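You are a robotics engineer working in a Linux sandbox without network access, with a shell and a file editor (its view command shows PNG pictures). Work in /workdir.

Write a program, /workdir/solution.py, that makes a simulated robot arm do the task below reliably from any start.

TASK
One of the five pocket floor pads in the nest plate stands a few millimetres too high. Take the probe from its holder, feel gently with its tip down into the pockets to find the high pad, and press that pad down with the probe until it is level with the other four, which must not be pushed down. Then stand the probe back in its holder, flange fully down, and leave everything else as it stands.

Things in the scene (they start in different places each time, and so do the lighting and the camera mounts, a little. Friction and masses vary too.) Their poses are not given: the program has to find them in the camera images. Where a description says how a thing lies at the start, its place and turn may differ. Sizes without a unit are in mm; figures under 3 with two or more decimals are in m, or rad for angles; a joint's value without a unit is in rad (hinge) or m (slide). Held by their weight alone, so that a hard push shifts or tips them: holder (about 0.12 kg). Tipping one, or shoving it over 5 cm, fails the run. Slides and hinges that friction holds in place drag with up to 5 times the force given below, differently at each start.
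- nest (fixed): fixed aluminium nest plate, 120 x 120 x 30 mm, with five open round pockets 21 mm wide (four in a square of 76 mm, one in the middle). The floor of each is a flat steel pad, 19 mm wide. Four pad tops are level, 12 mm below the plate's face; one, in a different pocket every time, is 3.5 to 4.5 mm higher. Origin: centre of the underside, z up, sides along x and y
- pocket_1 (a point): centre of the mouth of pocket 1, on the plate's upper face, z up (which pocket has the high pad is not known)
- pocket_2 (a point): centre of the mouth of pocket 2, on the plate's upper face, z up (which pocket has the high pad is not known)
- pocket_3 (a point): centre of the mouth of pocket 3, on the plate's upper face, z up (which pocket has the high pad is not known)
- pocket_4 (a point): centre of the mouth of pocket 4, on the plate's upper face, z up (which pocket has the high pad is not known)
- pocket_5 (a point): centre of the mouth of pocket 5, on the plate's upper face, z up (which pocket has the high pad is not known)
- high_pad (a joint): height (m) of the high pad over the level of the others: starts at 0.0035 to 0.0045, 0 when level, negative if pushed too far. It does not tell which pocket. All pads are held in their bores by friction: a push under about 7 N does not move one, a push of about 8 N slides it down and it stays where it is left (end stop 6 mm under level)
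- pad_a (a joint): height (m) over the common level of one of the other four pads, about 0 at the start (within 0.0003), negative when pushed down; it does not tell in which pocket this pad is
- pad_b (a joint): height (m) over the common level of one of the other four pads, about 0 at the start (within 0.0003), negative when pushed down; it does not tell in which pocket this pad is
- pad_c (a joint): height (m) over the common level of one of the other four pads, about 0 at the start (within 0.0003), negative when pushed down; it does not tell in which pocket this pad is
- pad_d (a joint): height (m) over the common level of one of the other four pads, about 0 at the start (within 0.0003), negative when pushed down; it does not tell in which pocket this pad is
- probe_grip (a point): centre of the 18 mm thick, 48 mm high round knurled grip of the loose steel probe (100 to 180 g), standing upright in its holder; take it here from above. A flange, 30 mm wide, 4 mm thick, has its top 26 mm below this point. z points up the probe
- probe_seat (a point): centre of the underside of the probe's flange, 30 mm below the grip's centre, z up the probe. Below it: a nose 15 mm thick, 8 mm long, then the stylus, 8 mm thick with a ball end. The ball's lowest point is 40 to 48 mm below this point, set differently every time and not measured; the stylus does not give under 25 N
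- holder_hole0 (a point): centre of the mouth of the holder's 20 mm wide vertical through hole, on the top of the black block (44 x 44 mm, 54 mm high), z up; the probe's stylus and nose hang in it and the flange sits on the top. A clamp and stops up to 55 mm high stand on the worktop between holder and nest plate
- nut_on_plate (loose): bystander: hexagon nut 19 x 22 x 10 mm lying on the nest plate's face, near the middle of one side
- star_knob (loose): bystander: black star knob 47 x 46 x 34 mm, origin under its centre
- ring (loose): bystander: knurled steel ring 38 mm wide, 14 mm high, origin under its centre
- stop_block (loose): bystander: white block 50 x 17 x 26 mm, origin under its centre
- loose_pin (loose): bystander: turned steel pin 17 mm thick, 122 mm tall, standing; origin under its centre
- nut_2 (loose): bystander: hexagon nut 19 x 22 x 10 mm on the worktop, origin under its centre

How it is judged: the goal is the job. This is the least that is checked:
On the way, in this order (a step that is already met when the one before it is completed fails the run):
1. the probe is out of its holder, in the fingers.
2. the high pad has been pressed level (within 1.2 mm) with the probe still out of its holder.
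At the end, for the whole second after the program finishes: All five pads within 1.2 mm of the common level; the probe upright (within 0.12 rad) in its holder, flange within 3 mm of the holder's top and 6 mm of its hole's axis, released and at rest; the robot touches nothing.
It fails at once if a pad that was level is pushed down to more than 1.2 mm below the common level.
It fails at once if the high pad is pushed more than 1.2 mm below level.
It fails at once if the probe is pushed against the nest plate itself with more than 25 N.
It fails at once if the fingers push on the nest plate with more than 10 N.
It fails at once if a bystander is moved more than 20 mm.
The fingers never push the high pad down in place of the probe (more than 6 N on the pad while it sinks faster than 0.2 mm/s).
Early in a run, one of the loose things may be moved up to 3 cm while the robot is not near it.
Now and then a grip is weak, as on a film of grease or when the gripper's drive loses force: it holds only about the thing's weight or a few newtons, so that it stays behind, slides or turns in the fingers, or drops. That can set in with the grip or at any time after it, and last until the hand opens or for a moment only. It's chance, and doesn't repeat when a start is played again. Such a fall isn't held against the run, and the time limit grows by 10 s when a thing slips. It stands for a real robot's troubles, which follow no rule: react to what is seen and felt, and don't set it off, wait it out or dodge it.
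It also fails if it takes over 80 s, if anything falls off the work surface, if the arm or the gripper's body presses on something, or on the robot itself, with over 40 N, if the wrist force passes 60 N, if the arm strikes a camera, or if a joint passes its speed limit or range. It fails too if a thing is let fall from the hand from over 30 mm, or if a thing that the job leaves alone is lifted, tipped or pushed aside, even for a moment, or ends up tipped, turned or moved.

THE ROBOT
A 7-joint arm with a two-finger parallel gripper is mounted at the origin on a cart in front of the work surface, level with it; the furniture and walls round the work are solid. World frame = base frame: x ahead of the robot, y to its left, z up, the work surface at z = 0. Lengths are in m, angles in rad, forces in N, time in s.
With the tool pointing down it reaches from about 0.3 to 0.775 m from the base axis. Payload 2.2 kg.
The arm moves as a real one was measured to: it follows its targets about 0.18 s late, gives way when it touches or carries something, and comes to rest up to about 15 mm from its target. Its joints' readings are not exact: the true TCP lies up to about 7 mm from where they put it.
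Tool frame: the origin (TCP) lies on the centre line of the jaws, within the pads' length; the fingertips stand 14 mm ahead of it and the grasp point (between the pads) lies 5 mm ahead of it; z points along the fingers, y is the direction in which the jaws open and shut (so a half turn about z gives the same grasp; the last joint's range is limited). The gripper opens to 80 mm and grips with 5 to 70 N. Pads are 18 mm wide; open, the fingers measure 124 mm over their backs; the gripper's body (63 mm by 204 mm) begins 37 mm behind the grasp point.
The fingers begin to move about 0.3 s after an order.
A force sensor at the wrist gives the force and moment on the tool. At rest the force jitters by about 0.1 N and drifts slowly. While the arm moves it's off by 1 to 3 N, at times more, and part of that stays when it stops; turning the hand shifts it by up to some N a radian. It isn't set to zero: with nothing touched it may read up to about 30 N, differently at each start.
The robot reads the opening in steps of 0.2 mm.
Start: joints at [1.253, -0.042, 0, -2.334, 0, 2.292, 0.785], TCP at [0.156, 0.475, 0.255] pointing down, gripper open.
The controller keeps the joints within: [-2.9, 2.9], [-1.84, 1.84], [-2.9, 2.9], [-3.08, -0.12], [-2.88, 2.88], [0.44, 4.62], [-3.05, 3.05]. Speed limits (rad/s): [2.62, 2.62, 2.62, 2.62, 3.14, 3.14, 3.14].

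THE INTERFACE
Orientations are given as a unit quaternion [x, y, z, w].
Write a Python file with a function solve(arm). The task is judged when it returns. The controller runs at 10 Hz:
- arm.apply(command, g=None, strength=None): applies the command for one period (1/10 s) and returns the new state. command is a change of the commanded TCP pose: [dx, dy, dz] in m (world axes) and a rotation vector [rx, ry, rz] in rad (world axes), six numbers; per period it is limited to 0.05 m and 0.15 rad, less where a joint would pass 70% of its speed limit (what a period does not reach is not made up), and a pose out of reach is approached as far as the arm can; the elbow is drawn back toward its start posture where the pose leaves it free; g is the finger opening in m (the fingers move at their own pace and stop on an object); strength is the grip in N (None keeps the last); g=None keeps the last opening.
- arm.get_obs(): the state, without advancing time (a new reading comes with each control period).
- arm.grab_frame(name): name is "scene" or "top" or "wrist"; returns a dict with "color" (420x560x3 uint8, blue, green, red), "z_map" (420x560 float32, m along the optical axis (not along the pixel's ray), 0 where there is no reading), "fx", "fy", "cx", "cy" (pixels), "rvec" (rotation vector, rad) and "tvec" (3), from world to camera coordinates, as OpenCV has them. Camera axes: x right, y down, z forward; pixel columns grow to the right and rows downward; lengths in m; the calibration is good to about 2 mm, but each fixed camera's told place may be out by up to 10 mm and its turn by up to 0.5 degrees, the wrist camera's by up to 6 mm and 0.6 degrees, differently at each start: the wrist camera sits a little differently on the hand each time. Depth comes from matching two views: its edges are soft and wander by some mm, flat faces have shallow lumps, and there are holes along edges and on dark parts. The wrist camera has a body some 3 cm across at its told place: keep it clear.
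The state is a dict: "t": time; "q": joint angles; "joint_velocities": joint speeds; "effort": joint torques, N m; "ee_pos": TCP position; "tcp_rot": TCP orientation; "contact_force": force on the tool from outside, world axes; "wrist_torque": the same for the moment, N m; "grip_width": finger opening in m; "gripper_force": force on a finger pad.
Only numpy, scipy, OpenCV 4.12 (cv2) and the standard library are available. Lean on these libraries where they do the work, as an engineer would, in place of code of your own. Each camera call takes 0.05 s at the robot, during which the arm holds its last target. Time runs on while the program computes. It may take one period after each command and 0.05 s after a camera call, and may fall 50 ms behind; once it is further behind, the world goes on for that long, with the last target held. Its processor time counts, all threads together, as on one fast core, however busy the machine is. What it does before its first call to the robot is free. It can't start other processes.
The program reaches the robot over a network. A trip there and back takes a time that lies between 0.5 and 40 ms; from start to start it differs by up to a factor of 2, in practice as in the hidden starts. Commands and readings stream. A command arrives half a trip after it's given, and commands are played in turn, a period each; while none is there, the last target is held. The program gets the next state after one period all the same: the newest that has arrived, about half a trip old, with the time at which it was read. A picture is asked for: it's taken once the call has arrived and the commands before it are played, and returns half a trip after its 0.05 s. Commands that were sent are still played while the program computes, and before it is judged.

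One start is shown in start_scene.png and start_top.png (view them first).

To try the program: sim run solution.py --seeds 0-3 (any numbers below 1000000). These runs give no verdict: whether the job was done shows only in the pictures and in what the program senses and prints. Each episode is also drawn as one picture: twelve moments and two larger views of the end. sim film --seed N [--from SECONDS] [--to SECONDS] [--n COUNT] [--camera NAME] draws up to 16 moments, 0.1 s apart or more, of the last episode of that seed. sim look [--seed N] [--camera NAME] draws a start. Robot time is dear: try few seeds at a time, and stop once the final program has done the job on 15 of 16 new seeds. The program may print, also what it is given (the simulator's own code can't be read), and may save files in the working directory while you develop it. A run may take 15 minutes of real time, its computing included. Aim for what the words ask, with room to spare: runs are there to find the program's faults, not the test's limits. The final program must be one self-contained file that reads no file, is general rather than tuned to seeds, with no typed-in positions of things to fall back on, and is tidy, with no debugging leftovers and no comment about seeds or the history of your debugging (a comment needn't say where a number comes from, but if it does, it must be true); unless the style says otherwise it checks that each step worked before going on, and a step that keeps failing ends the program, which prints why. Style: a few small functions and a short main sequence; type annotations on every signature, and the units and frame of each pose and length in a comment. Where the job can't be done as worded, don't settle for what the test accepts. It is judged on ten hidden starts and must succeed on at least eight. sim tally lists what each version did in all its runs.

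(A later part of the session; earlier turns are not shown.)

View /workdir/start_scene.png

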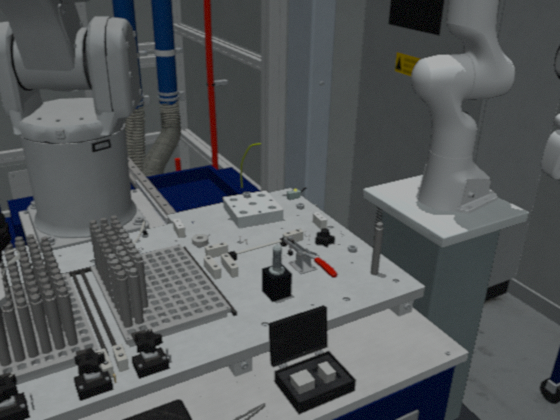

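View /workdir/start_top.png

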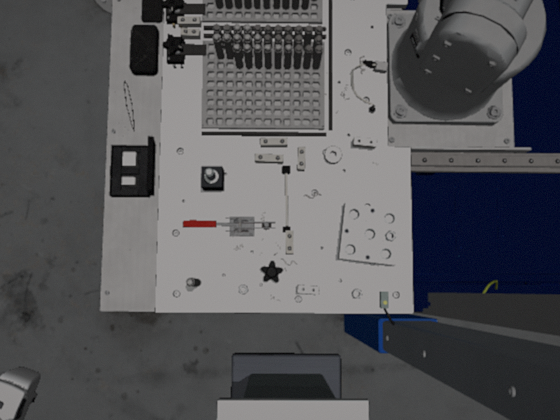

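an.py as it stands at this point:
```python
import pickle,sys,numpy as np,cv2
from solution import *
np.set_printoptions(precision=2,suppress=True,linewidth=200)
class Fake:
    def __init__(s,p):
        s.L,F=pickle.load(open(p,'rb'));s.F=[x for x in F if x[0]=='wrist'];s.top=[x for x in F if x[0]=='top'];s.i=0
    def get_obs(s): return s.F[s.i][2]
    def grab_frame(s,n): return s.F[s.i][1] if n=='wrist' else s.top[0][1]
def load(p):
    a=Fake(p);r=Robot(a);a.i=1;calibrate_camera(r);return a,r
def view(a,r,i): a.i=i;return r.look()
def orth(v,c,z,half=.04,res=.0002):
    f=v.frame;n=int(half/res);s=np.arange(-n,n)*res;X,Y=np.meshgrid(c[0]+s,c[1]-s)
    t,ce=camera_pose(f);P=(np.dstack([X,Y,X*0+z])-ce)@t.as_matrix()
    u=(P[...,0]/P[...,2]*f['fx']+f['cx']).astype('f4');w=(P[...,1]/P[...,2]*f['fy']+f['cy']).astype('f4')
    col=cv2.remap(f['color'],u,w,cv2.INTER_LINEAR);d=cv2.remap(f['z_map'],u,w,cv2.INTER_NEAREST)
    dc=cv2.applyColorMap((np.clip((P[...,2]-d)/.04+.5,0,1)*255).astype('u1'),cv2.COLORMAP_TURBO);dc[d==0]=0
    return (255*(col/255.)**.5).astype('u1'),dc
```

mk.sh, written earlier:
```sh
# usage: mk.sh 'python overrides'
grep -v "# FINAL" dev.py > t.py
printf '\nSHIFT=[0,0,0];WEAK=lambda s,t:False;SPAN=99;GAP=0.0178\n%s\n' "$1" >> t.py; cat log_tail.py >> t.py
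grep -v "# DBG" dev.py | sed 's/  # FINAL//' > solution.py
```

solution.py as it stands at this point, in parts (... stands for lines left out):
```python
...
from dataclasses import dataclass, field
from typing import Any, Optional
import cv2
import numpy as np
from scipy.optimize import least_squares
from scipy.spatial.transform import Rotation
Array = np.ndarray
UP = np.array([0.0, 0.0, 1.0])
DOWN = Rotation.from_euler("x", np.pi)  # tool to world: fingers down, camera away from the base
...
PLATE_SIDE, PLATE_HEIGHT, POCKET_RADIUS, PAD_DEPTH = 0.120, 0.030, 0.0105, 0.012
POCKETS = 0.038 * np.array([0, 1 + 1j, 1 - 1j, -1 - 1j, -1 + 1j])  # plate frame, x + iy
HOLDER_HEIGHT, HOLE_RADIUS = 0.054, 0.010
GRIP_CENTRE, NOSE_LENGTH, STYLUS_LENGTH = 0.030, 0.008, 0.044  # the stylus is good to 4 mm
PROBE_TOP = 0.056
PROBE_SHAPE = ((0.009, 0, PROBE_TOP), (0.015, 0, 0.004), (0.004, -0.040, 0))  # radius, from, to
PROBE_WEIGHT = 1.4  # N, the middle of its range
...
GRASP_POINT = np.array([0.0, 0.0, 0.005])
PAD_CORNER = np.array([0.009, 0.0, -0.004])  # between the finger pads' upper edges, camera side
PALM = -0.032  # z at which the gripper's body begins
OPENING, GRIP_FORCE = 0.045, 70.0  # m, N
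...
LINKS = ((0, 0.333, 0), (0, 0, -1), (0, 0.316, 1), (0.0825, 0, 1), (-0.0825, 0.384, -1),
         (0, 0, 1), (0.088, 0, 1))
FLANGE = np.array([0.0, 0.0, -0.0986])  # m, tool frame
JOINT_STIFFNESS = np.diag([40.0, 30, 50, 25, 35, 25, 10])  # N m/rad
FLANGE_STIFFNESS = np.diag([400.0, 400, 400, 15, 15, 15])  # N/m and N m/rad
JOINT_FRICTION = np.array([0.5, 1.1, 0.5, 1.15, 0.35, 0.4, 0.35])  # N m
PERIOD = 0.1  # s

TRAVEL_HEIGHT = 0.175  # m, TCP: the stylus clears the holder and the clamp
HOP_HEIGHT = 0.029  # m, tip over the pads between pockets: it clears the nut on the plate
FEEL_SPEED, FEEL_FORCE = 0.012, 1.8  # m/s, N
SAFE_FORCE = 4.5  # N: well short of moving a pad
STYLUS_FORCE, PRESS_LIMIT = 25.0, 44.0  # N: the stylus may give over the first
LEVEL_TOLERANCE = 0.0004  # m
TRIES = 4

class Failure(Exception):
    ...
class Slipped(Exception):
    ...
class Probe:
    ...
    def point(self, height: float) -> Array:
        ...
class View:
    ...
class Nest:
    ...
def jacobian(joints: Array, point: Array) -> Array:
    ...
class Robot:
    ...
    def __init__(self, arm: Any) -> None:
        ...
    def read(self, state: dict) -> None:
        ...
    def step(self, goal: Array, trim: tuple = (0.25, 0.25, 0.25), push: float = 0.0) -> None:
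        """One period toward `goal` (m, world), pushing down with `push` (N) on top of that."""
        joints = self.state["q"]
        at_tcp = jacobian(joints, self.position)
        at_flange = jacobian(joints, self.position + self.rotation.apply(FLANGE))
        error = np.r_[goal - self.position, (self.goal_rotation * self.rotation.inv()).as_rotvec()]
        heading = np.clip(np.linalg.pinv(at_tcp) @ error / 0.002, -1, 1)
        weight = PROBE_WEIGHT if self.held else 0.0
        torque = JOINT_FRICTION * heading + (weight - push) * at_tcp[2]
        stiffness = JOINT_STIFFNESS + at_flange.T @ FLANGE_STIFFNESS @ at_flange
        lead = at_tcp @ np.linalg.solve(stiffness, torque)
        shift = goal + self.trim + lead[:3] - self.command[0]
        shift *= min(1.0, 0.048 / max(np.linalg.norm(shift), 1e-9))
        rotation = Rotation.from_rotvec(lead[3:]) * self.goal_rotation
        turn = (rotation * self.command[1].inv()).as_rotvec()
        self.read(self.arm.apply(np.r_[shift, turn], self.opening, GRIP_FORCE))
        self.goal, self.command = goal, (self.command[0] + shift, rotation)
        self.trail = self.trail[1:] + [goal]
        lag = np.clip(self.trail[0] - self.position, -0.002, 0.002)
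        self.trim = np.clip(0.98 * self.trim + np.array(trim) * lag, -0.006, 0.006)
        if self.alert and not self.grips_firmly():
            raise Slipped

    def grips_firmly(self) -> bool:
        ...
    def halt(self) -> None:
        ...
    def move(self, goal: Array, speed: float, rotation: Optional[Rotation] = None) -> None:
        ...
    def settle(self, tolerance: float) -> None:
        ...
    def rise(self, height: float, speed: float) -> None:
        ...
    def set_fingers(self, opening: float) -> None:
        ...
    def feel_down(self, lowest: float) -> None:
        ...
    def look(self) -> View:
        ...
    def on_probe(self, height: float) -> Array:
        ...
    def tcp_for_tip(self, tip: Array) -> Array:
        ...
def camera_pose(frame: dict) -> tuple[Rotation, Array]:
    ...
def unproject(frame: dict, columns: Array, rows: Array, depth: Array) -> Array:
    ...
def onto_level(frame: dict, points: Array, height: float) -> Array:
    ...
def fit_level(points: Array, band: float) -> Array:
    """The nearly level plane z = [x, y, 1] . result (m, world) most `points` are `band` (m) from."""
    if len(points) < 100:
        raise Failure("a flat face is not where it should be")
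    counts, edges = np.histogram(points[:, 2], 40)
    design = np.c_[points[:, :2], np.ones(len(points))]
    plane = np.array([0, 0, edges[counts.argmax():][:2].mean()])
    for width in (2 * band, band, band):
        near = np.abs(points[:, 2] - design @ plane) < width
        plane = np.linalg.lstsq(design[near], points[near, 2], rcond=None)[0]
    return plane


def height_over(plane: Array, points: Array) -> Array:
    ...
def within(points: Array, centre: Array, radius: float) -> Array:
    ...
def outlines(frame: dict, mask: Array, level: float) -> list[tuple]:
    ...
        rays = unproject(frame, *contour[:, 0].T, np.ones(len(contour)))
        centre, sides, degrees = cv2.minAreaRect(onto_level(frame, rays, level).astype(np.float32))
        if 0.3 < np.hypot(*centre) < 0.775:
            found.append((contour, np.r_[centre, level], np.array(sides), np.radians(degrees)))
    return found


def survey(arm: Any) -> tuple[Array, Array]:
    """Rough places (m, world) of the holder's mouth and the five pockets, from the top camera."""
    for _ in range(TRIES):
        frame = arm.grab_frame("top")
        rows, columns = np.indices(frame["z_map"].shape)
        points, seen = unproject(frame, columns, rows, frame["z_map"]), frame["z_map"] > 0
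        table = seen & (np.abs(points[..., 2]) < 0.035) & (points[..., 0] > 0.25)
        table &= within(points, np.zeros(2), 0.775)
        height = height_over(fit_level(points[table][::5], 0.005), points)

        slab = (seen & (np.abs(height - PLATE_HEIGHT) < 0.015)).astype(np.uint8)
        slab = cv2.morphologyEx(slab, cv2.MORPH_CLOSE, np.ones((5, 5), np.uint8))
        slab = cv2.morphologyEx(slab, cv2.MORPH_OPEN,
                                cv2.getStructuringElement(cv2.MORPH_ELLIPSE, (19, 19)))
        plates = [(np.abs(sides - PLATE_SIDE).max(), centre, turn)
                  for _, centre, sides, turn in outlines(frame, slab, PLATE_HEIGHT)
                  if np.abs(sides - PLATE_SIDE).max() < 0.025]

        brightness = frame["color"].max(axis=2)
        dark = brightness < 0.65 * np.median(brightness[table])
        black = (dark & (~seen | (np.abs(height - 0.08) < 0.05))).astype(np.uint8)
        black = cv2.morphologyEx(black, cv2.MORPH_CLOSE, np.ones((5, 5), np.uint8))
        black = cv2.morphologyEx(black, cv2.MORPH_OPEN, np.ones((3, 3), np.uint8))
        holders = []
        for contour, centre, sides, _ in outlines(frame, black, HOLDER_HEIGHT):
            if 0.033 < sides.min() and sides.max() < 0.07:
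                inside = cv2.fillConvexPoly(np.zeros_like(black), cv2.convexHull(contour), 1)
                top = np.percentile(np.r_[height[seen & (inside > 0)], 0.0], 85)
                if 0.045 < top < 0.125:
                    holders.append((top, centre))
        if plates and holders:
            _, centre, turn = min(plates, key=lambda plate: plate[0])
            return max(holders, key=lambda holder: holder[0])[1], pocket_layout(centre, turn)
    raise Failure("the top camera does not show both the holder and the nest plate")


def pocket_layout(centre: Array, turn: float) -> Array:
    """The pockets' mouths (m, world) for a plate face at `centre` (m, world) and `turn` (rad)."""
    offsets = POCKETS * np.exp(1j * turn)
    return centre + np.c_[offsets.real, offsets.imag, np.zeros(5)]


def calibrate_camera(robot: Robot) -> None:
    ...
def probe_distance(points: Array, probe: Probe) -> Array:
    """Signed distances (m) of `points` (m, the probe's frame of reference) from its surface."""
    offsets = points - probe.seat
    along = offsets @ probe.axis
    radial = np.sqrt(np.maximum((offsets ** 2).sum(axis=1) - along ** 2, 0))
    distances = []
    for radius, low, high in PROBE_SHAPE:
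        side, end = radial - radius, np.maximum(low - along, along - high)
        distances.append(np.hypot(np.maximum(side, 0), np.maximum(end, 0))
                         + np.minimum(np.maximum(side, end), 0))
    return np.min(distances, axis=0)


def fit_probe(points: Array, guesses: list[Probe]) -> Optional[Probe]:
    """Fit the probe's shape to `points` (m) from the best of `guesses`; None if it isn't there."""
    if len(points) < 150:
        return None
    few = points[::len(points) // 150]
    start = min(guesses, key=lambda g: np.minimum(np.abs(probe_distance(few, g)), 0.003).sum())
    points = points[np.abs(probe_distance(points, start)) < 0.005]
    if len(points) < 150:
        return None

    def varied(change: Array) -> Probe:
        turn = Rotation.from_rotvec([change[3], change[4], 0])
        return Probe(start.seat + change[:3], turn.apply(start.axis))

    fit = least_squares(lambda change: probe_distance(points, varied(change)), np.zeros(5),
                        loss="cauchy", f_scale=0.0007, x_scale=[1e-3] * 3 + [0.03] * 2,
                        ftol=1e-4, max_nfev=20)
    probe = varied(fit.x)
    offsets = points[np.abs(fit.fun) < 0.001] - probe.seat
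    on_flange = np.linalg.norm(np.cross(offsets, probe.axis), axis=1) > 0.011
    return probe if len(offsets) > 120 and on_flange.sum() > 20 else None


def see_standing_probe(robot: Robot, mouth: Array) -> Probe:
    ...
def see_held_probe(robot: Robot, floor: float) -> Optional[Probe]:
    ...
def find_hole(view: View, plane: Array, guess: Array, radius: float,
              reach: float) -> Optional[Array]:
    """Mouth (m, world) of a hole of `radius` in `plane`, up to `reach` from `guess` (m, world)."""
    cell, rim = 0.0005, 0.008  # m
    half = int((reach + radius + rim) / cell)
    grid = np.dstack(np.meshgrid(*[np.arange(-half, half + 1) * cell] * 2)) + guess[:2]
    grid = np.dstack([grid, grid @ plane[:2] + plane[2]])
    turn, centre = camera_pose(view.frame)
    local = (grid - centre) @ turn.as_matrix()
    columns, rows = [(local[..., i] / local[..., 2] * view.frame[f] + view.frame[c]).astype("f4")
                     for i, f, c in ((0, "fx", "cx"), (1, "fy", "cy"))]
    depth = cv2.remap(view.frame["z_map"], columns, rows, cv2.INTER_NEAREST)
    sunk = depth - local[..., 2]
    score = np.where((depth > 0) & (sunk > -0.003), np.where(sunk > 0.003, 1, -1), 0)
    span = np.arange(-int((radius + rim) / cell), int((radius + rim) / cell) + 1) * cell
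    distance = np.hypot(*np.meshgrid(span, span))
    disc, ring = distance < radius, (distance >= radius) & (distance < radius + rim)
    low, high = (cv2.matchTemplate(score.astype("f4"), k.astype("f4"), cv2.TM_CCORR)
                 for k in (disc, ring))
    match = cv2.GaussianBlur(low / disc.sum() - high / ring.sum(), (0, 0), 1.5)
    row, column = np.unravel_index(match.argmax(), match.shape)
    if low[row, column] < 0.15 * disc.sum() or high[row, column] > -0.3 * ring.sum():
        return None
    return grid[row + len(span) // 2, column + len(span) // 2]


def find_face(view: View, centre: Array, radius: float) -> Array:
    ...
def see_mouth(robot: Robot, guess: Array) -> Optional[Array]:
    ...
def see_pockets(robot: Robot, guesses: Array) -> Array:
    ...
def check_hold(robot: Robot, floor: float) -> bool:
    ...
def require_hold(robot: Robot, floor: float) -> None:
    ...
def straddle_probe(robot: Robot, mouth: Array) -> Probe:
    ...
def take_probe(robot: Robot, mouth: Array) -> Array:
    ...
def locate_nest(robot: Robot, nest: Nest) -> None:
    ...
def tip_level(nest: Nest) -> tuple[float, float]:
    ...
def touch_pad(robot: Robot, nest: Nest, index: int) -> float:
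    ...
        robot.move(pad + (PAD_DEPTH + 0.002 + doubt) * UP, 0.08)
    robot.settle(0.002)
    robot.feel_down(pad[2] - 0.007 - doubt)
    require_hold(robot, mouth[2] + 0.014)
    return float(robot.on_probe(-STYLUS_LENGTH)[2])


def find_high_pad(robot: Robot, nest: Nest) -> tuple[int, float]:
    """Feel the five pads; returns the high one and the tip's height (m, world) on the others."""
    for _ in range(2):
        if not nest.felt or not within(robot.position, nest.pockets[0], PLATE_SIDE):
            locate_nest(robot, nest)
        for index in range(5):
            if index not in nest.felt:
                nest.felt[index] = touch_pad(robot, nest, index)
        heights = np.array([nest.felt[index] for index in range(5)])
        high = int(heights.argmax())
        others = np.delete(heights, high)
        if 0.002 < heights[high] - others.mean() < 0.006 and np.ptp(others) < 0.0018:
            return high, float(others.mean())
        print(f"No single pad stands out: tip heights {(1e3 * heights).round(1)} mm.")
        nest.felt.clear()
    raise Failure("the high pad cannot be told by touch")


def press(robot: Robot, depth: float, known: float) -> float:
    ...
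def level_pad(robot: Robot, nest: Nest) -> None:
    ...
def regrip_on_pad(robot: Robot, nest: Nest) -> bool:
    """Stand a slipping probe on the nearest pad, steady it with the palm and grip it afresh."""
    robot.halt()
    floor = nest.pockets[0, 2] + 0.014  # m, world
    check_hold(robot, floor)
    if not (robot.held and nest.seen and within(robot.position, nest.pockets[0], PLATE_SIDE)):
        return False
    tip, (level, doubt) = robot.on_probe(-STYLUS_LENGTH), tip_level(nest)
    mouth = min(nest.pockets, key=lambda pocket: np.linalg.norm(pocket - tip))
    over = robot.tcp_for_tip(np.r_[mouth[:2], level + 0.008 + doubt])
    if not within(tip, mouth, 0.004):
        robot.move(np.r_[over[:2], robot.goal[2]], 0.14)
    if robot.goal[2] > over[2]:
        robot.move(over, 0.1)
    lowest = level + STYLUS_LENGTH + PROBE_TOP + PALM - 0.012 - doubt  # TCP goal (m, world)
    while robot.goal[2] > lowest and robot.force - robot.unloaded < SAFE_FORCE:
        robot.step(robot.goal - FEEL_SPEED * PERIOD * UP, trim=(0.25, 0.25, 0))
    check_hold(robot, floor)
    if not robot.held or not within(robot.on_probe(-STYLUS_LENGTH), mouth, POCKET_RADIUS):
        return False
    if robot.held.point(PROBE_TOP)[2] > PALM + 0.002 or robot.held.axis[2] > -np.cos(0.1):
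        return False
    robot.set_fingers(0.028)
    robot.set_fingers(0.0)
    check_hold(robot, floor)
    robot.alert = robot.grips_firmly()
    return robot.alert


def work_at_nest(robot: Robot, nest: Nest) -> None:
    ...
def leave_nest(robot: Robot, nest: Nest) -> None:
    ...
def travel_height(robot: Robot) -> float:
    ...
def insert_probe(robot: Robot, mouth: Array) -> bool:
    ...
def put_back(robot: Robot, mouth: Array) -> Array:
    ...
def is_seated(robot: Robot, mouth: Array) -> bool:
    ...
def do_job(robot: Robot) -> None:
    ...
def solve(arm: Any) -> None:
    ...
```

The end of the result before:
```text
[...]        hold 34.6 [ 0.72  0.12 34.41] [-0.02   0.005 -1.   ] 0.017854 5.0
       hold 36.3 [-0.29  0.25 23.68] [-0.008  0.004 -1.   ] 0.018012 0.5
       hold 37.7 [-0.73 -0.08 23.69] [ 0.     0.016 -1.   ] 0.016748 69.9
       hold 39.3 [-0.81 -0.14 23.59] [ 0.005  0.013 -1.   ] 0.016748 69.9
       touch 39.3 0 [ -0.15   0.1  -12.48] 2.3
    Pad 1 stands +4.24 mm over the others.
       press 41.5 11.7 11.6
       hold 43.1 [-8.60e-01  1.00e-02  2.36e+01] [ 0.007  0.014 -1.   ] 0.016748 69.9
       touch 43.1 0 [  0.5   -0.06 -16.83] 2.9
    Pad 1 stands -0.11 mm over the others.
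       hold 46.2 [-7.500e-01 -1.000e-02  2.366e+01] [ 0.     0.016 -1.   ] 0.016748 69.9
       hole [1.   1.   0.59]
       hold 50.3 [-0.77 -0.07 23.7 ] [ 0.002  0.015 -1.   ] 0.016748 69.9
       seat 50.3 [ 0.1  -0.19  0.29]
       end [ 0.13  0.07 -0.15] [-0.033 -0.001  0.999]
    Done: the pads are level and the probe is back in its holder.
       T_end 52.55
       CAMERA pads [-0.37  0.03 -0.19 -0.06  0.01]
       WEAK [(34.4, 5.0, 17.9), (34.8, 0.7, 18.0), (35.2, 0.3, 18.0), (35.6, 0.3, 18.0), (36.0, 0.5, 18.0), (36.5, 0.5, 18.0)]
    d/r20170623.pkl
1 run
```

```bash
cd /workdir; sed -i 's/^HOP_HEIGHT = 0.029/HOP_HEIGHT = 0.031/' dev.py
python3 - <<'E'
s=open('/workdir/dev.py').read()
def rep(a,b):
    global s
    assert a in s,a
    s=s.replace(a,b)
rep('''    """The nearly level plane z = [x, y, 1] . result (m, world) most `points` are `band` (m) from."""''','''    """The near-level plane z = [x, y, 1] . result that most `points` (m, world) lie `band` from."""''')
rep('''    """Signed distances (m) of `points` (m, the probe's frame of reference) from its surface."""''','''    """Signed distances (m) from the probe's surface of `points` (m, same frame as `probe`)."""''')
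rep('''    """Fit the probe's shape to `points` (m) from the best of `guesses`; None if it isn't there."""''','''    """Fit the probe to `points` (m, same frame as `guesses`); None if it is not there."""''')
rep('''pushing down with `push` (N) on top of that."""''','''pushing down with `push` (N) on top of that.

        `trim` is the share of the position error, per world axis, added to the lasting correction.
        """''')
rep('''        heading = np.clip(np.linalg.pinv(at_tcp) @ error / 0.002, -1, 1)
''','''        heading = np.clip(np.linalg.pinv(at_tcp) @ error / 0.002, -1, 1)  # each joint's way to go
''')
rep('''        lead = at_tcp @ np.linalg.solve(stiffness, torque)
''','''        lead = at_tcp @ np.linalg.solve(stiffness, torque)  # m and rad, world: gives that torque
''')
rep('''    sunk = depth - local[..., 2]
''','''    sunk = depth - local[..., 2]  # m behind the plane; the score is 1 in a hole, -1 on the face
''')
rep('''    robot.set_fingers(0.028)
''','''    robot.set_fingers(0.028)  # the probe stands pinched between the pad and the palm
''')
rep('''def find_high_pad(robot: Robot, nest: Nest) -> tuple[int, float]:''','''def find_high_pad(robot: Robot, nest: Nest) -> tuple[int, float]:''')
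# split the survey into its two searches
a=s.index("def survey(");b=s.index("def pocket_layout(")
s=s[:a]+'''def find_plate(frame: dict, height: Array) -> Optional[Array]:
    """The pockets (m, world) of the square slab in a top picture with `height` (m over table)."""
    slab = ((frame["z_map"] > 0) & (np.abs(height - PLATE_HEIGHT) < 0.015)).astype(np.uint8)
    slab = cv2.morphologyEx(slab, cv2.MORPH_CLOSE, np.ones((5, 5), np.uint8))
    slab = cv2.morphologyEx(slab, cv2.MORPH_OPEN,
                            cv2.getStructuringElement(cv2.MORPH_ELLIPSE, (19, 19)))
    best, least = None, 0.025  # m, error in the side
    for _, centre, sides, turn in outlines(frame, slab, PLATE_HEIGHT):
        if np.abs(sides - PLATE_SIDE).max() < least:
            best, least = pocket_layout(centre, turn), np.abs(sides - PLATE_SIDE).max()
    return best


def find_holder(frame: dict, height: Array, table: Array) -> Optional[Array]:
    """The top (m, world) of the tall dark block in a top picture with `height` (m over `table`)."""
    seen, brightness = frame["z_map"] > 0, frame["color"].max(axis=2)
    dark = brightness < 0.65 * np.median(brightness[table])
    block = (dark & (~seen | (np.abs(height - 0.08) < 0.05))).astype(np.uint8)
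    block = cv2.morphologyEx(block, cv2.MORPH_CLOSE, np.ones((5, 5), np.uint8))
    block = cv2.morphologyEx(block, cv2.MORPH_OPEN, np.ones((3, 3), np.uint8))
    best, tallest = None, 0.045  # m
    for contour, centre, sides, _ in outlines(frame, block, HOLDER_HEIGHT):
        if 0.033 < sides.min() and sides.max() < 0.07:
            inside = cv2.fillConvexPoly(np.zeros_like(block), cv2.convexHull(contour), 1)
            top = np.percentile(np.r_[height[seen & (inside > 0)], 0.0], 85)
            if tallest < top < 0.125:
                best, tallest = centre, top
    return best


def survey(arm: Any) -> tuple[Array, Array]:
    """Rough places (m, world) of the holder's mouth and the five pockets, from the top camera."""
    for _ in range(TRIES):
        frame = arm.grab_frame("top")
        rows, columns = np.indices(frame["z_map"].shape)
        points = unproject(frame, columns, rows, frame["z_map"])
        table = (np.abs(points[..., 2]) < 0.035) & (points[..., 0] > 0.25)
        table &= within(points, np.zeros(2), 0.775)
        height = height_over(fit_level(points[table][::5], 0.005), points)
        mouth, pockets = find_holder(frame, height, table), find_plate(frame, height)
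        if mouth is not None and pockets is not None:
            return mouth, pockets
    raise Failure("the top camera does not show both the holder and the nest plate")


'''+s[b:]
open('/workdir/dev.py','w').write(s)
E
bash mk.sh ""; cat > an5.py <<'E'
from an import *
import glob
class A:
    def __init__(s,f):s.f=f
    def grab_frame(s,n):return s.f
print([tuple((np.r_[m[:2],p[0,:2]]*1e3).round().astype(int).tolist()) for m,p in (survey(A(Fake(q).top[0][1])) for q in sorted(glob.glob('d/r*')))])
E
python3 an5.py; awk 'length>100' solution.py; wc -l solution.py; sed -n 1,215p solution.py; tail -n 32 solution.py
```

```bash
cd /workdir; sim run solution.py --seeds 100-107
```

```text
[(604, 157, 537, -136), (591, 151, 536, -150), (592, 151, 534, -152), (658, 204, 530, -145), (626, 172, 548, -163), (570, 235, 521, -130), (650, 163, 498, -141), (602, 160, 546, -131), (593, 228, 568, -145), (606, 177, 524, -92), (651, 136, 592, -104), (633, 189, 577, -136), (642, 152, 514, -109), (655, 184, 595, -117), (613, 136, 505, -135), (599, 159, 560, -115), (646, 219, 570, -134), (600, 215, 511, -131), (594, 189, 520, -155), (607, 198, 494, -92), (650, 172, 582, -85), (601, 173, 507, -163), (598, 182, 525, -133), (586, 161, 495, -137), (599, 159, 560, -115), (581, 201, 492, -108), (622, 194, 523, -108), (613, 229, 487, -140), (622, 194, 523, -108), (613, 229, 487, -140), (622, 194, 523, -108), (613, 229, 487, -140)]
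753 solution.py
"""Feel for the high pad in the nest plate with the probe, press it level, put the probe back.

Lengths are in m, angles in rad, forces in N. Positions are in the world (base) frame, as the
joint readings give it, unless a comment says tool frame.
"""
from dataclasses import dataclass, field
from typing import Any, Optional

import cv2
import numpy as np
from scipy.optimize import least_squares
from scipy.spatial.transform import Rotation

Array = np.ndarray
UP = np.array([0.0, 0.0, 1.0])
DOWN = Rotation.from_euler("x", np.pi)  # tool to world: fingers down, camera away from the base

# The parts (m). Probe heights are measured up its axis from the seat, the flange's underside.
PLATE_SIDE, PLATE_HEIGHT, POCKET_RADIUS, PAD_DEPTH = 0.120, 0.030, 0.0105, 0.012
POCKETS = 0.038 * np.array([0, 1 + 1j, 1 - 1j, -1 - 1j, -1 + 1j])  # plate frame, x + iy
HOLDER_HEIGHT, HOLE_RADIUS = 0.054, 0.010
GRIP_CENTRE, NOSE_LENGTH, STYLUS_LENGTH = 0.030, 0.008, 0.044  # the stylus is good to 4 mm
PROBE_TOP = 0.056
PROBE_SHAPE = ((0.009, 0, PROBE_TOP), (0.015, 0, 0.004), (0.004, -0.040, 0))  # radius, from, to
PROBE_WEIGHT = 1.4  # N, the middle of its range

# The hand (m, tool frame).
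GRASP_POINT = np.array([0.0, 0.0, 0.005])
PAD_CORNER = np.array([0.009, 0.0, -0.004])  # between the finger pads' upper edges, camera side
PALM = -0.032  # z at which the gripper's body begins
OPENING, GRIP_FORCE = 0.045, 70.0  # m, N

# The arm: link table (a in m, d in m, alpha in quarter turns) and a model of how it gives way.
LINKS = ((0, 0.333, 0), (0, 0, -1), (0, 0.316, 1), (0.0825, 0, 1), (-0.0825, 0.384, -1),
         (0, 0, 1), (0.088, 0, 1))
FLANGE = np.array([0.0, 0.0, -0.0986])  # m, tool frame
JOINT_STIFFNESS = np.diag([40.0, 30, 50, 25, 35, 25, 10])  # N m/rad
FLANGE_STIFFNESS = np.diag([400.0, 400, 400, 15, 15, 15])  # N/m and N m/rad
JOINT_FRICTION = np.array([0.5, 1.1, 0.5, 1.15, 0.35, 0.4, 0.35])  # N m
PERIOD = 0.1  # s

TRAVEL_HEIGHT = 0.175  # m, TCP: the stylus clears the holder and the clamp
HOP_HEIGHT = 0.031  # m, tip over the pads between pockets: it clears the nut on the plate
FEEL_SPEED, FEEL_FORCE = 0.012, 1.8  # m/s, N
SAFE_FORCE = 4.5  # N: well short of moving a pad
STYLUS_FORCE, PRESS_LIMIT = 25.0, 44.0  # N: the stylus may give over the first
LEVEL_TOLERANCE = 0.0004  # m
TRIES = 4


class Failure(Exception):
    """A step cannot be done."""


class Slipped(Exception):
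    """The grip has gone weak, or the probe has moved in the fingers."""


@dataclass
class Probe:
    """Where the probe is: its seat (m) and its unit axis, in the world or the tool frame."""
    seat: Array
    axis: Array

    def point(self, height: float) -> Array:
        """The point `height` (m) up the axis from the seat, in the same frame."""
        return self.seat + height * self.axis


@dataclass
class View:
    """A wrist picture: its 3D points (m, world) and the TCP pose (m, world) it was taken at."""
    frame: dict
    points: Array
    position: Array
    rotation: Rotation


@dataclass
class Nest:
    """What is known of the nest plate (m, world)."""
    pockets: Array  # 5 x 3, centres of the mouths
    felt: dict = field(default_factory=dict)  # pocket index: height of the tip on its pad
    seen: bool = False  # the pockets come from the wrist camera, not the rough survey
    level: bool = False


# ---------------------------------------------------------------- moving

def jacobian(joints: Array, point: Array) -> Array:
    """Joint speeds to the twist (world axes) of the hand at `point` (m, world)."""
    turn, origin, columns = np.eye(3), np.zeros(3), []
    for (a, d, alpha), angle in zip(LINKS, joints):
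        origin = origin + a * turn[:, 0]
        turn = turn @ Rotation.from_euler("XZ", [alpha * np.pi / 2, angle]).as_matrix()
        origin = origin + d * turn[:, 2]
        columns.append(np.r_[np.cross(turn[:, 2], point - origin), turn[:, 2]])
    return np.array(columns).T


class Robot:
    """Leads the TCP along a reference, making up for joint friction and sag."""

    def __init__(self, arm: Any) -> None:
        self.arm = arm
        self.read(arm.get_obs())
        self.goal, self.goal_rotation = self.position, self.rotation  # reference (m, world)
        self.command = (self.position, self.rotation)  # pose last sent (m, world)
        self.trail = [self.position] * 3  # the latest references (m, world)
        self.trim = np.zeros(3)  # integrated position error (m, world)
        self.opening = OPENING  # m
        self.held: Optional[Probe] = None  # tool frame
        self.alert = False  # whether a loss of grip force interrupts the motion
        self.unloaded = self.force  # N, the reading with the probe hanging free
        turn, centre = camera_pose(arm.grab_frame("wrist"))
        self.camera_turn = self.rotation.inv() * turn  # camera to tool
        self.camera_told = self.rotation.inv().apply(centre - self.position)  # m, tool frame
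        self.camera_error = np.zeros(3)  # m, tool frame

    def read(self, state: dict) -> None:
        """Keep the TCP pose (m, world) and the upward force on the tool (N, not zeroed)."""
        self.state = state
        self.position = np.array(state["ee_pos"])
        self.rotation = Rotation.from_quat(state["tcp_rot"])
        self.force = float(state["contact_force"][2])

    def step(self, goal: Array, trim: tuple = (0.25, 0.25, 0.25), push: float = 0.0) -> None:
        """One period toward `goal` (m, world), pushing down with `push` (N) on top of that.

        `trim` is the share of the position error, per world axis, added to the lasting correction.
        """
        joints = self.state["q"]
        at_tcp = jacobian(joints, self.position)
        at_flange = jacobian(joints, self.position + self.rotation.apply(FLANGE))
        error = np.r_[goal - self.position, (self.goal_rotation * self.rotation.inv()).as_rotvec()]
        heading = np.clip(np.linalg.pinv(at_tcp) @ error / 0.002, -1, 1)  # each joint's way to go
        weight = PROBE_WEIGHT if self.held else 0.0
        torque = JOINT_FRICTION * heading + (weight - push) * at_tcp[2]
        stiffness = JOINT_STIFFNESS + at_flange.T @ FLANGE_STIFFNESS @ at_flange
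        lead = at_tcp @ np.linalg.solve(stiffness, torque)  # m and rad, world: gives that torque
        shift = goal + self.trim + lead[:3] - self.command[0]
        shift *= min(1.0, 0.048 / max(np.linalg.norm(shift), 1e-9))
        rotation = Rotation.from_rotvec(lead[3:]) * self.goal_rotation
        turn = (rotation * self.command[1].inv()).as_rotvec()
        self.read(self.arm.apply(np.r_[shift, turn], self.opening, GRIP_FORCE))
        self.goal, self.command = goal, (self.command[0] + shift, rotation)
        self.trail = self.trail[1:] + [goal]
        lag = np.clip(self.trail[0] - self.position, -0.002, 0.002)
        self.trim = np.clip(0.98 * self.trim + np.array(trim) * lag, -0.006, 0.006)
        if self.alert and not self.grips_firmly():
            raise Slipped

    def grips_firmly(self) -> bool:
        """Whether the fingers are shut on something as thick as the probe's grip, with force."""
        return (0.014 < self.state["grip_width"] < 0.021
                and self.state["gripper_force"] > GRIP_FORCE / 2)

    def halt(self) -> None:
        """Stop where the hand is now, and stop pushing."""
        self.alert = False
        for _ in range(6):
            self.step(self.position, trim=(0, 0, 0))
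            if self.force - self.unloaded < SAFE_FORCE - 1.0:
                return

    def move(self, goal: Array, speed: float, rotation: Optional[Rotation] = None) -> None:
        """Glide straight to the TCP pose `goal` (m, world), `rotation` at a mean `speed` (m/s)."""
        start, start_rotation = self.goal, self.goal_rotation
        turn = np.zeros(3) if rotation is None else (rotation * start_rotation.inv()).as_rotvec()
        seconds = max(np.linalg.norm(goal - start) / speed, np.linalg.norm(turn) / 0.7)
        count = int(seconds / PERIOD) + 3
        for share in 0.5 - 0.5 * np.cos(np.pi * np.arange(1, count + 1) / count):
            self.goal_rotation = Rotation.from_rotvec(share * turn) * start_rotation
            self.step(start + share * (goal - start), trim=(0, 0, 0))

    def settle(self, tolerance: float) -> None:
        """Wait, 2 s at most, until the TCP is still and within `tolerance` (m) of its goal."""
        for count in range(20):
            before = self.position
            self.step(self.goal, trim=(0.25 * (count > 1),) * 3)
            if max(np.linalg.norm(self.position - p) for p in (before, self.goal)) < tolerance:
                return

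    def rise(self, height: float, speed: float) -> None:
        """Move the TCP straight up or down to `height` (m, world) at a mean `speed` (m/s)."""
        self.move(np.r_[self.goal[:2], height], speed)

    def set_fingers(self, opening: float) -> None:
        """Order `opening` (m) and wait for the fingers to stop."""
        self.opening = opening
        for count in range(20):
            before = self.state["grip_width"]
            self.step(self.goal, trim=(0, 0, 0))
            if count > 4 and abs(self.state["grip_width"] - before) < 0.0003:
                return

    def feel_down(self, lowest: float) -> None:
        """Creep down until something stops the hand or the TCP is at `lowest` (m, world)."""
        free = [self.force]  # N, readings while the hand sinks freely
        while self.position[2] > lowest and self.goal[2] > lowest - 0.006:
            before = self.position[2]
            self.step(self.goal - FEEL_SPEED * PERIOD * UP, trim=(0.25, 0.25, 0))
            stalled = len(free) > 2 and before - self.position[2] < 0.3 * FEEL_SPEED * PERIOD
            self.unloaded = float(np.median(free[-8:]))
            if self.force - self.unloaded > (FEEL_FORCE if stalled else SAFE_FORCE):
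                break
            if not stalled:
                free.append(self.force)
        self.step(np.r_[self.goal[:2], self.position[2] - 0.002], trim=(0, 0, 0))

    def look(self) -> View:
        """Take a wrist picture, with the camera's place on the hand put right."""
        frame = dict(self.arm.grab_frame("wrist"))
        turn, centre = camera_pose(frame)
        rotation = turn * self.camera_turn.inv()
    return probe.seat[2] < mouth[2] + 0.0025 and probe.axis[2] > np.cos(0.1)


def do_job(robot: Robot) -> None:
    """The main sequence; it goes round again if the probe needs a fresh grip in its holder."""
    mouth, pockets = survey(robot.arm)
    nest = Nest(pockets)
    robot.move(np.r_[mouth[:2], TRAVEL_HEIGHT], 0.3, DOWN)
    robot.settle(0.005)
    calibrate_camera(robot)
    for _ in range(TRIES):
        mouth = take_probe(robot, mouth)
        try:
            if not nest.level:
                work_at_nest(robot, nest)
        finally:
            leave_nest(robot, nest)
            mouth = put_back(robot, mouth)
        if nest.level and is_seated(robot, mouth):
            robot.rise(TRAVEL_HEIGHT, 0.12)
            robot.settle(0.005)
            return
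    raise Failure("the probe keeps slipping or will not stand in its holder")


def solve(arm: Any) -> None:
    """Do the job and say how it went."""
    try:
        do_job(Robot(arm))
        print("Done: the pads are level and the probe is back in its holder.")
    except Failure as reason:
        print(f"Stopped: {reason}.")
```

```text
seed 100: ran (48.38 s)
  peaks (forces smoothed over 0.04 s; joint_speed as a share of its limit): {'wrist_N': 10.69, 'joint_speed': 0.2}
  printed:
    Pad 4 stands +4.08 mm over the others.
    Pad 4 stands +0.04 mm over the others.
    Done: the pads are level and the probe is back in its holder.
seed 101: ran (51.08 s)
  peaks (forces smoothed over 0.04 s; joint_speed as a share of its limit): {'wrist_N': 10.34, 'joint_speed': 0.22}
  printed:
    The grip did not hold; gripping again.
    Pad 3 stands +3.83 mm over the others.
    Pad 3 stands -0.24 mm over the others.
    Done: the pads are level and the probe is back in its holder.
seed 102: ran (46.53 s)
  peaks (forces smoothed over 0.04 s; joint_speed as a share of its limit): {'wrist_N': 10.59, 'joint_speed': 0.26}
  printed:
    Pad 5 stands +3.59 mm over the others.
    Pad 5 stands +0.19 mm over the others.
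    Done: the pads are level and the probe is back in its holder.
seed 103: ran (60.09 s)
  peaks (forces smoothed over 0.04 s; joint_speed as a share of its limit): {'wrist_N': 10.27, 'joint_speed': 0.28}
  printed:
    The probe is slipping; gripping it afresh.
    Pad 5 stands +3.71 mm over the others.
    Pad 5 stands -0.17 mm over the others.
    Done: the pads are level and the probe is back in its holder.
seed 104: ran (45.73 s)
  peaks (forces smoothed over 0.04 s; joint_speed as a share of its limit): {'wrist_N': 10.65, 'joint_speed': 0.24}
  printed:
    Pad 5 stands +3.65 mm over the others.
    Pad 5 stands +0.21 mm over the others.
    Done: the pads are level and the probe is back in its holder.
seed 105: ran (48.18 s)
  peaks (forces smoothed over 0.04 s; joint_speed as a share of its limit): {'wrist_N': 10.36, 'joint_speed': 0.22}
  printed:
    Pad 2 stands +3.82 mm over the others.
    Pad 2 stands -0.19 mm over the others.
    Done: the pads are level and the probe is back in its holder.
seed 106: stopped at 2.33 s: the arm or the gripper's body pressed on something with over 40 N (gripper body/arm wrist3 on door_post_c0) (2.33 s)
  peaks (forces smoothed over 0.04 s; joint_speed as a share of its limit): {'wrist_N': 41.38, 'joint_speed': 0.39}
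seed 107: ran (47.37 s)
  peaks (forces smoothed over 0.04 s; joint_speed as a share of its limit): {'wrist_N': 8.08, 'joint_speed': 0.22}
  printed:
    Pad 3 stands +4.66 mm over the others.
    Pad 3 stands -0.02 mm over the others.
    Done: the pads are level and the probe is back in its holder.
seed 100 drawn, picture: /workdir/pics/film_48_100.png
seed 101 drawn, picture: /workdir/pics/film_48_101.png
seed 102 drawn, picture: /workdir/pics/film_48_102.png
seed 103 drawn, picture: /workdir/pics/film_48_103.png
seed 104 drawn, picture: /workdir/pics/film_48_104.png
seed 105 drawn, picture: /workdir/pics/film_48_105.png
seed 106 drawn, picture: /workdir/pics/film_48_106.png
seed 107 drawn, picture: /workdir/pics/film_48_107.png
8 run
```

View /workdir/pics/film_48_106.png

View /workdir/pics/film_48_103.png

```bash
cd /workdir; rm -f d/cap_x*; sed 's/cap_%d/cap_x%d/' cap.py > cap2.py; sim run cap2.py --seeds 106 >/dev/null; cat > an6.py <<'E'
from an import *
import glob,v,solution
f=pickle.load(open(glob.glob('d/cap_x*')[0],'rb'))[1]['top']
class A:
    def grab_frame(s,n):return f
print(survey(A()))
cv2.imwrite('a.png',cv2.resize(np.hstack([f['color'],v.hcol(f)]),None,fx=1.7,fy=1.7))
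E
python3 an6.py
```

View /workdir/a.png

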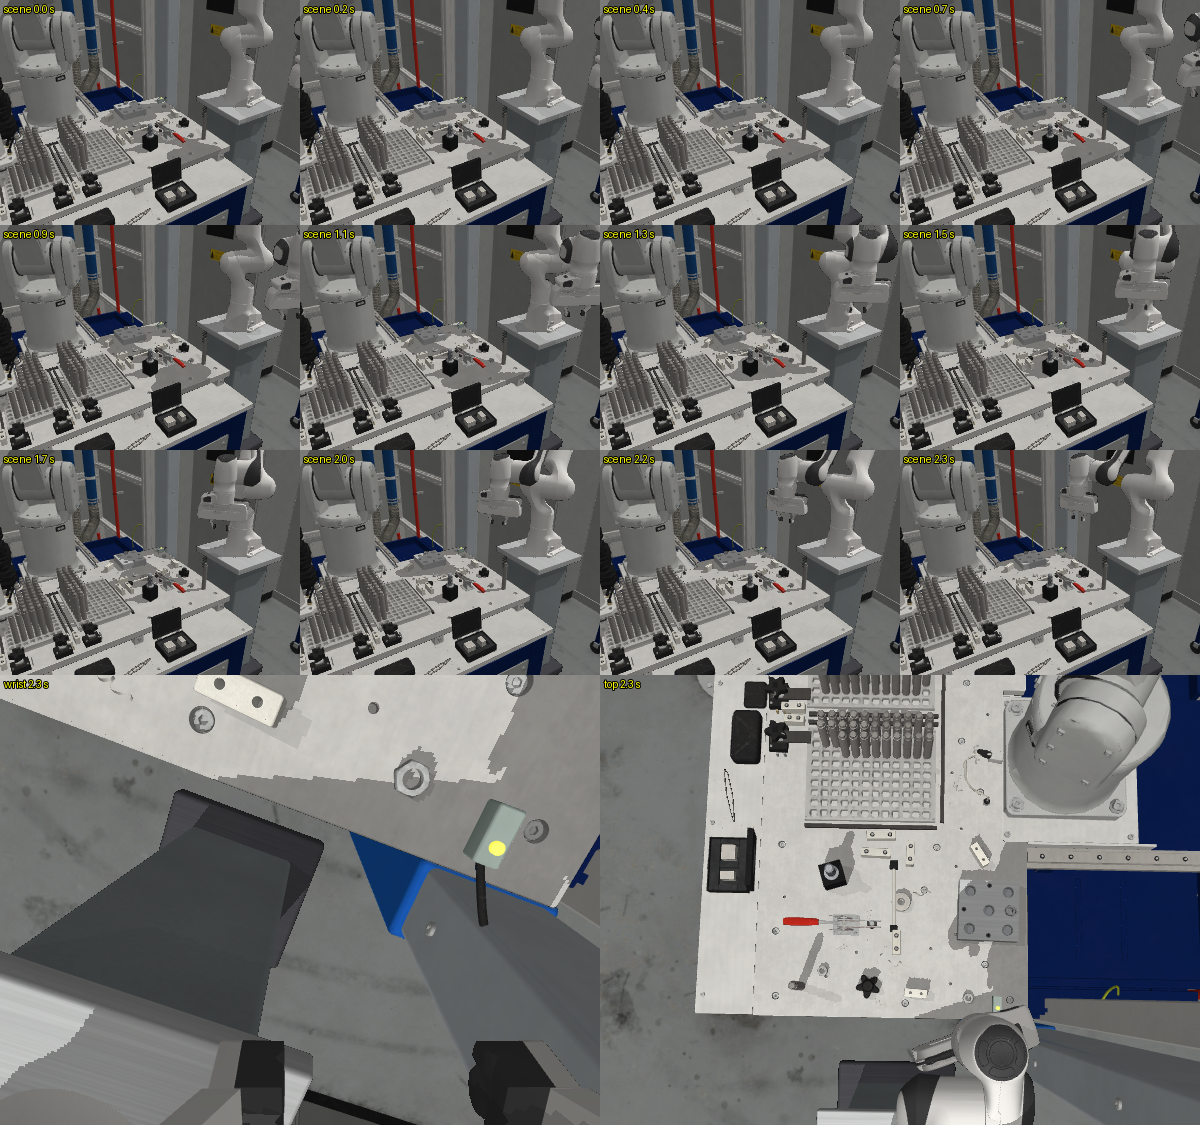

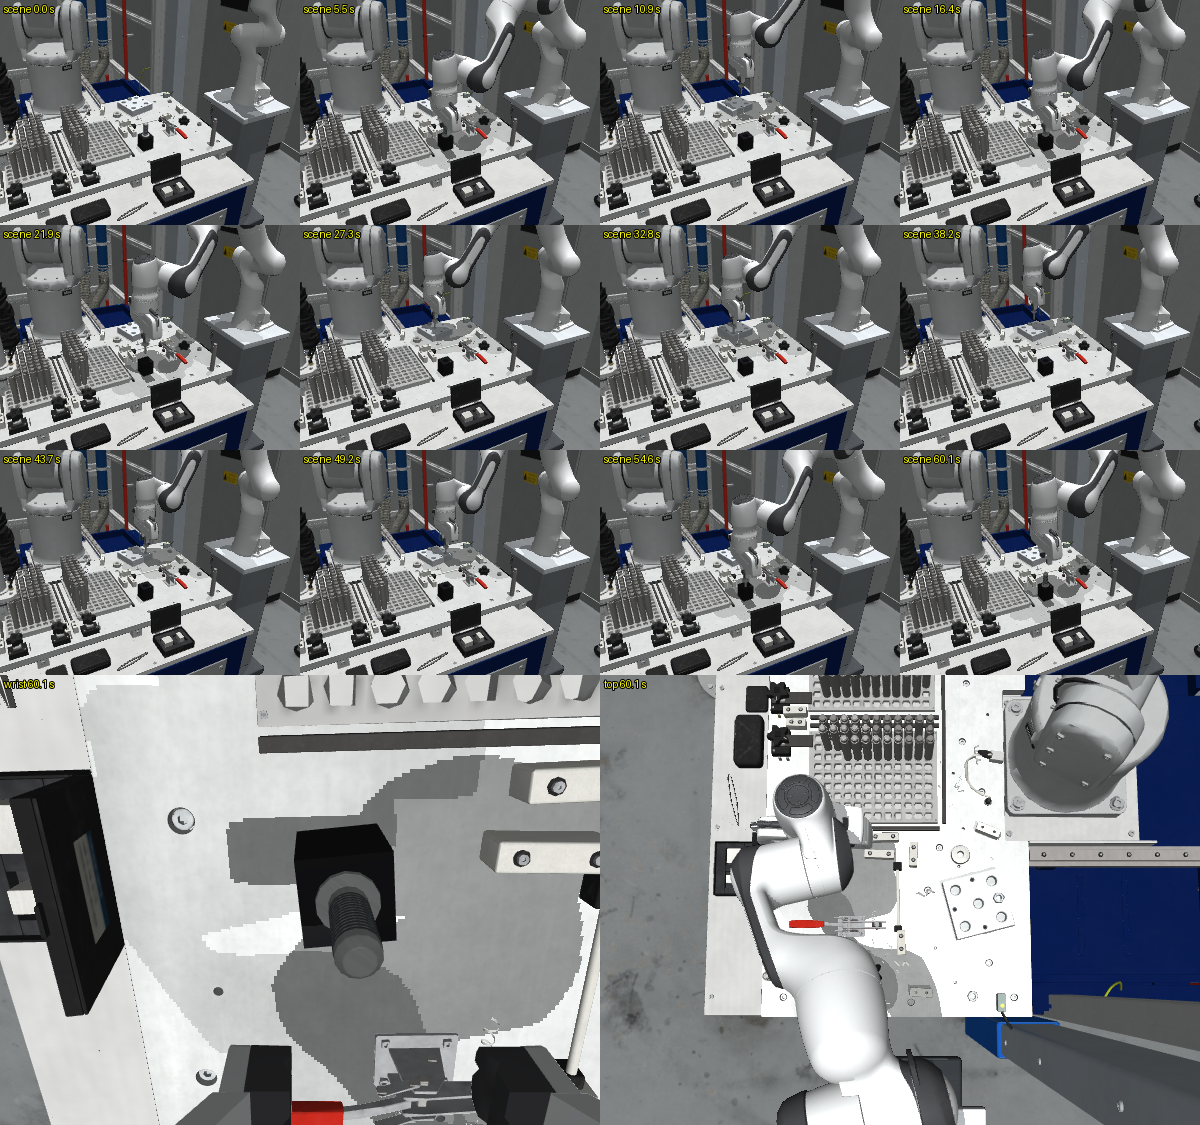

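```text
(array([ 0.38, -0.4 ,  0.05]), array([[ 0.54, -0.18,  0.03],
       [ 0.51, -0.14,  0.03],
       [ 0.58, -0.15,  0.03],
       [ 0.58, -0.22,  0.03],
       [ 0.5 , -0.22,  0.03]]))
```

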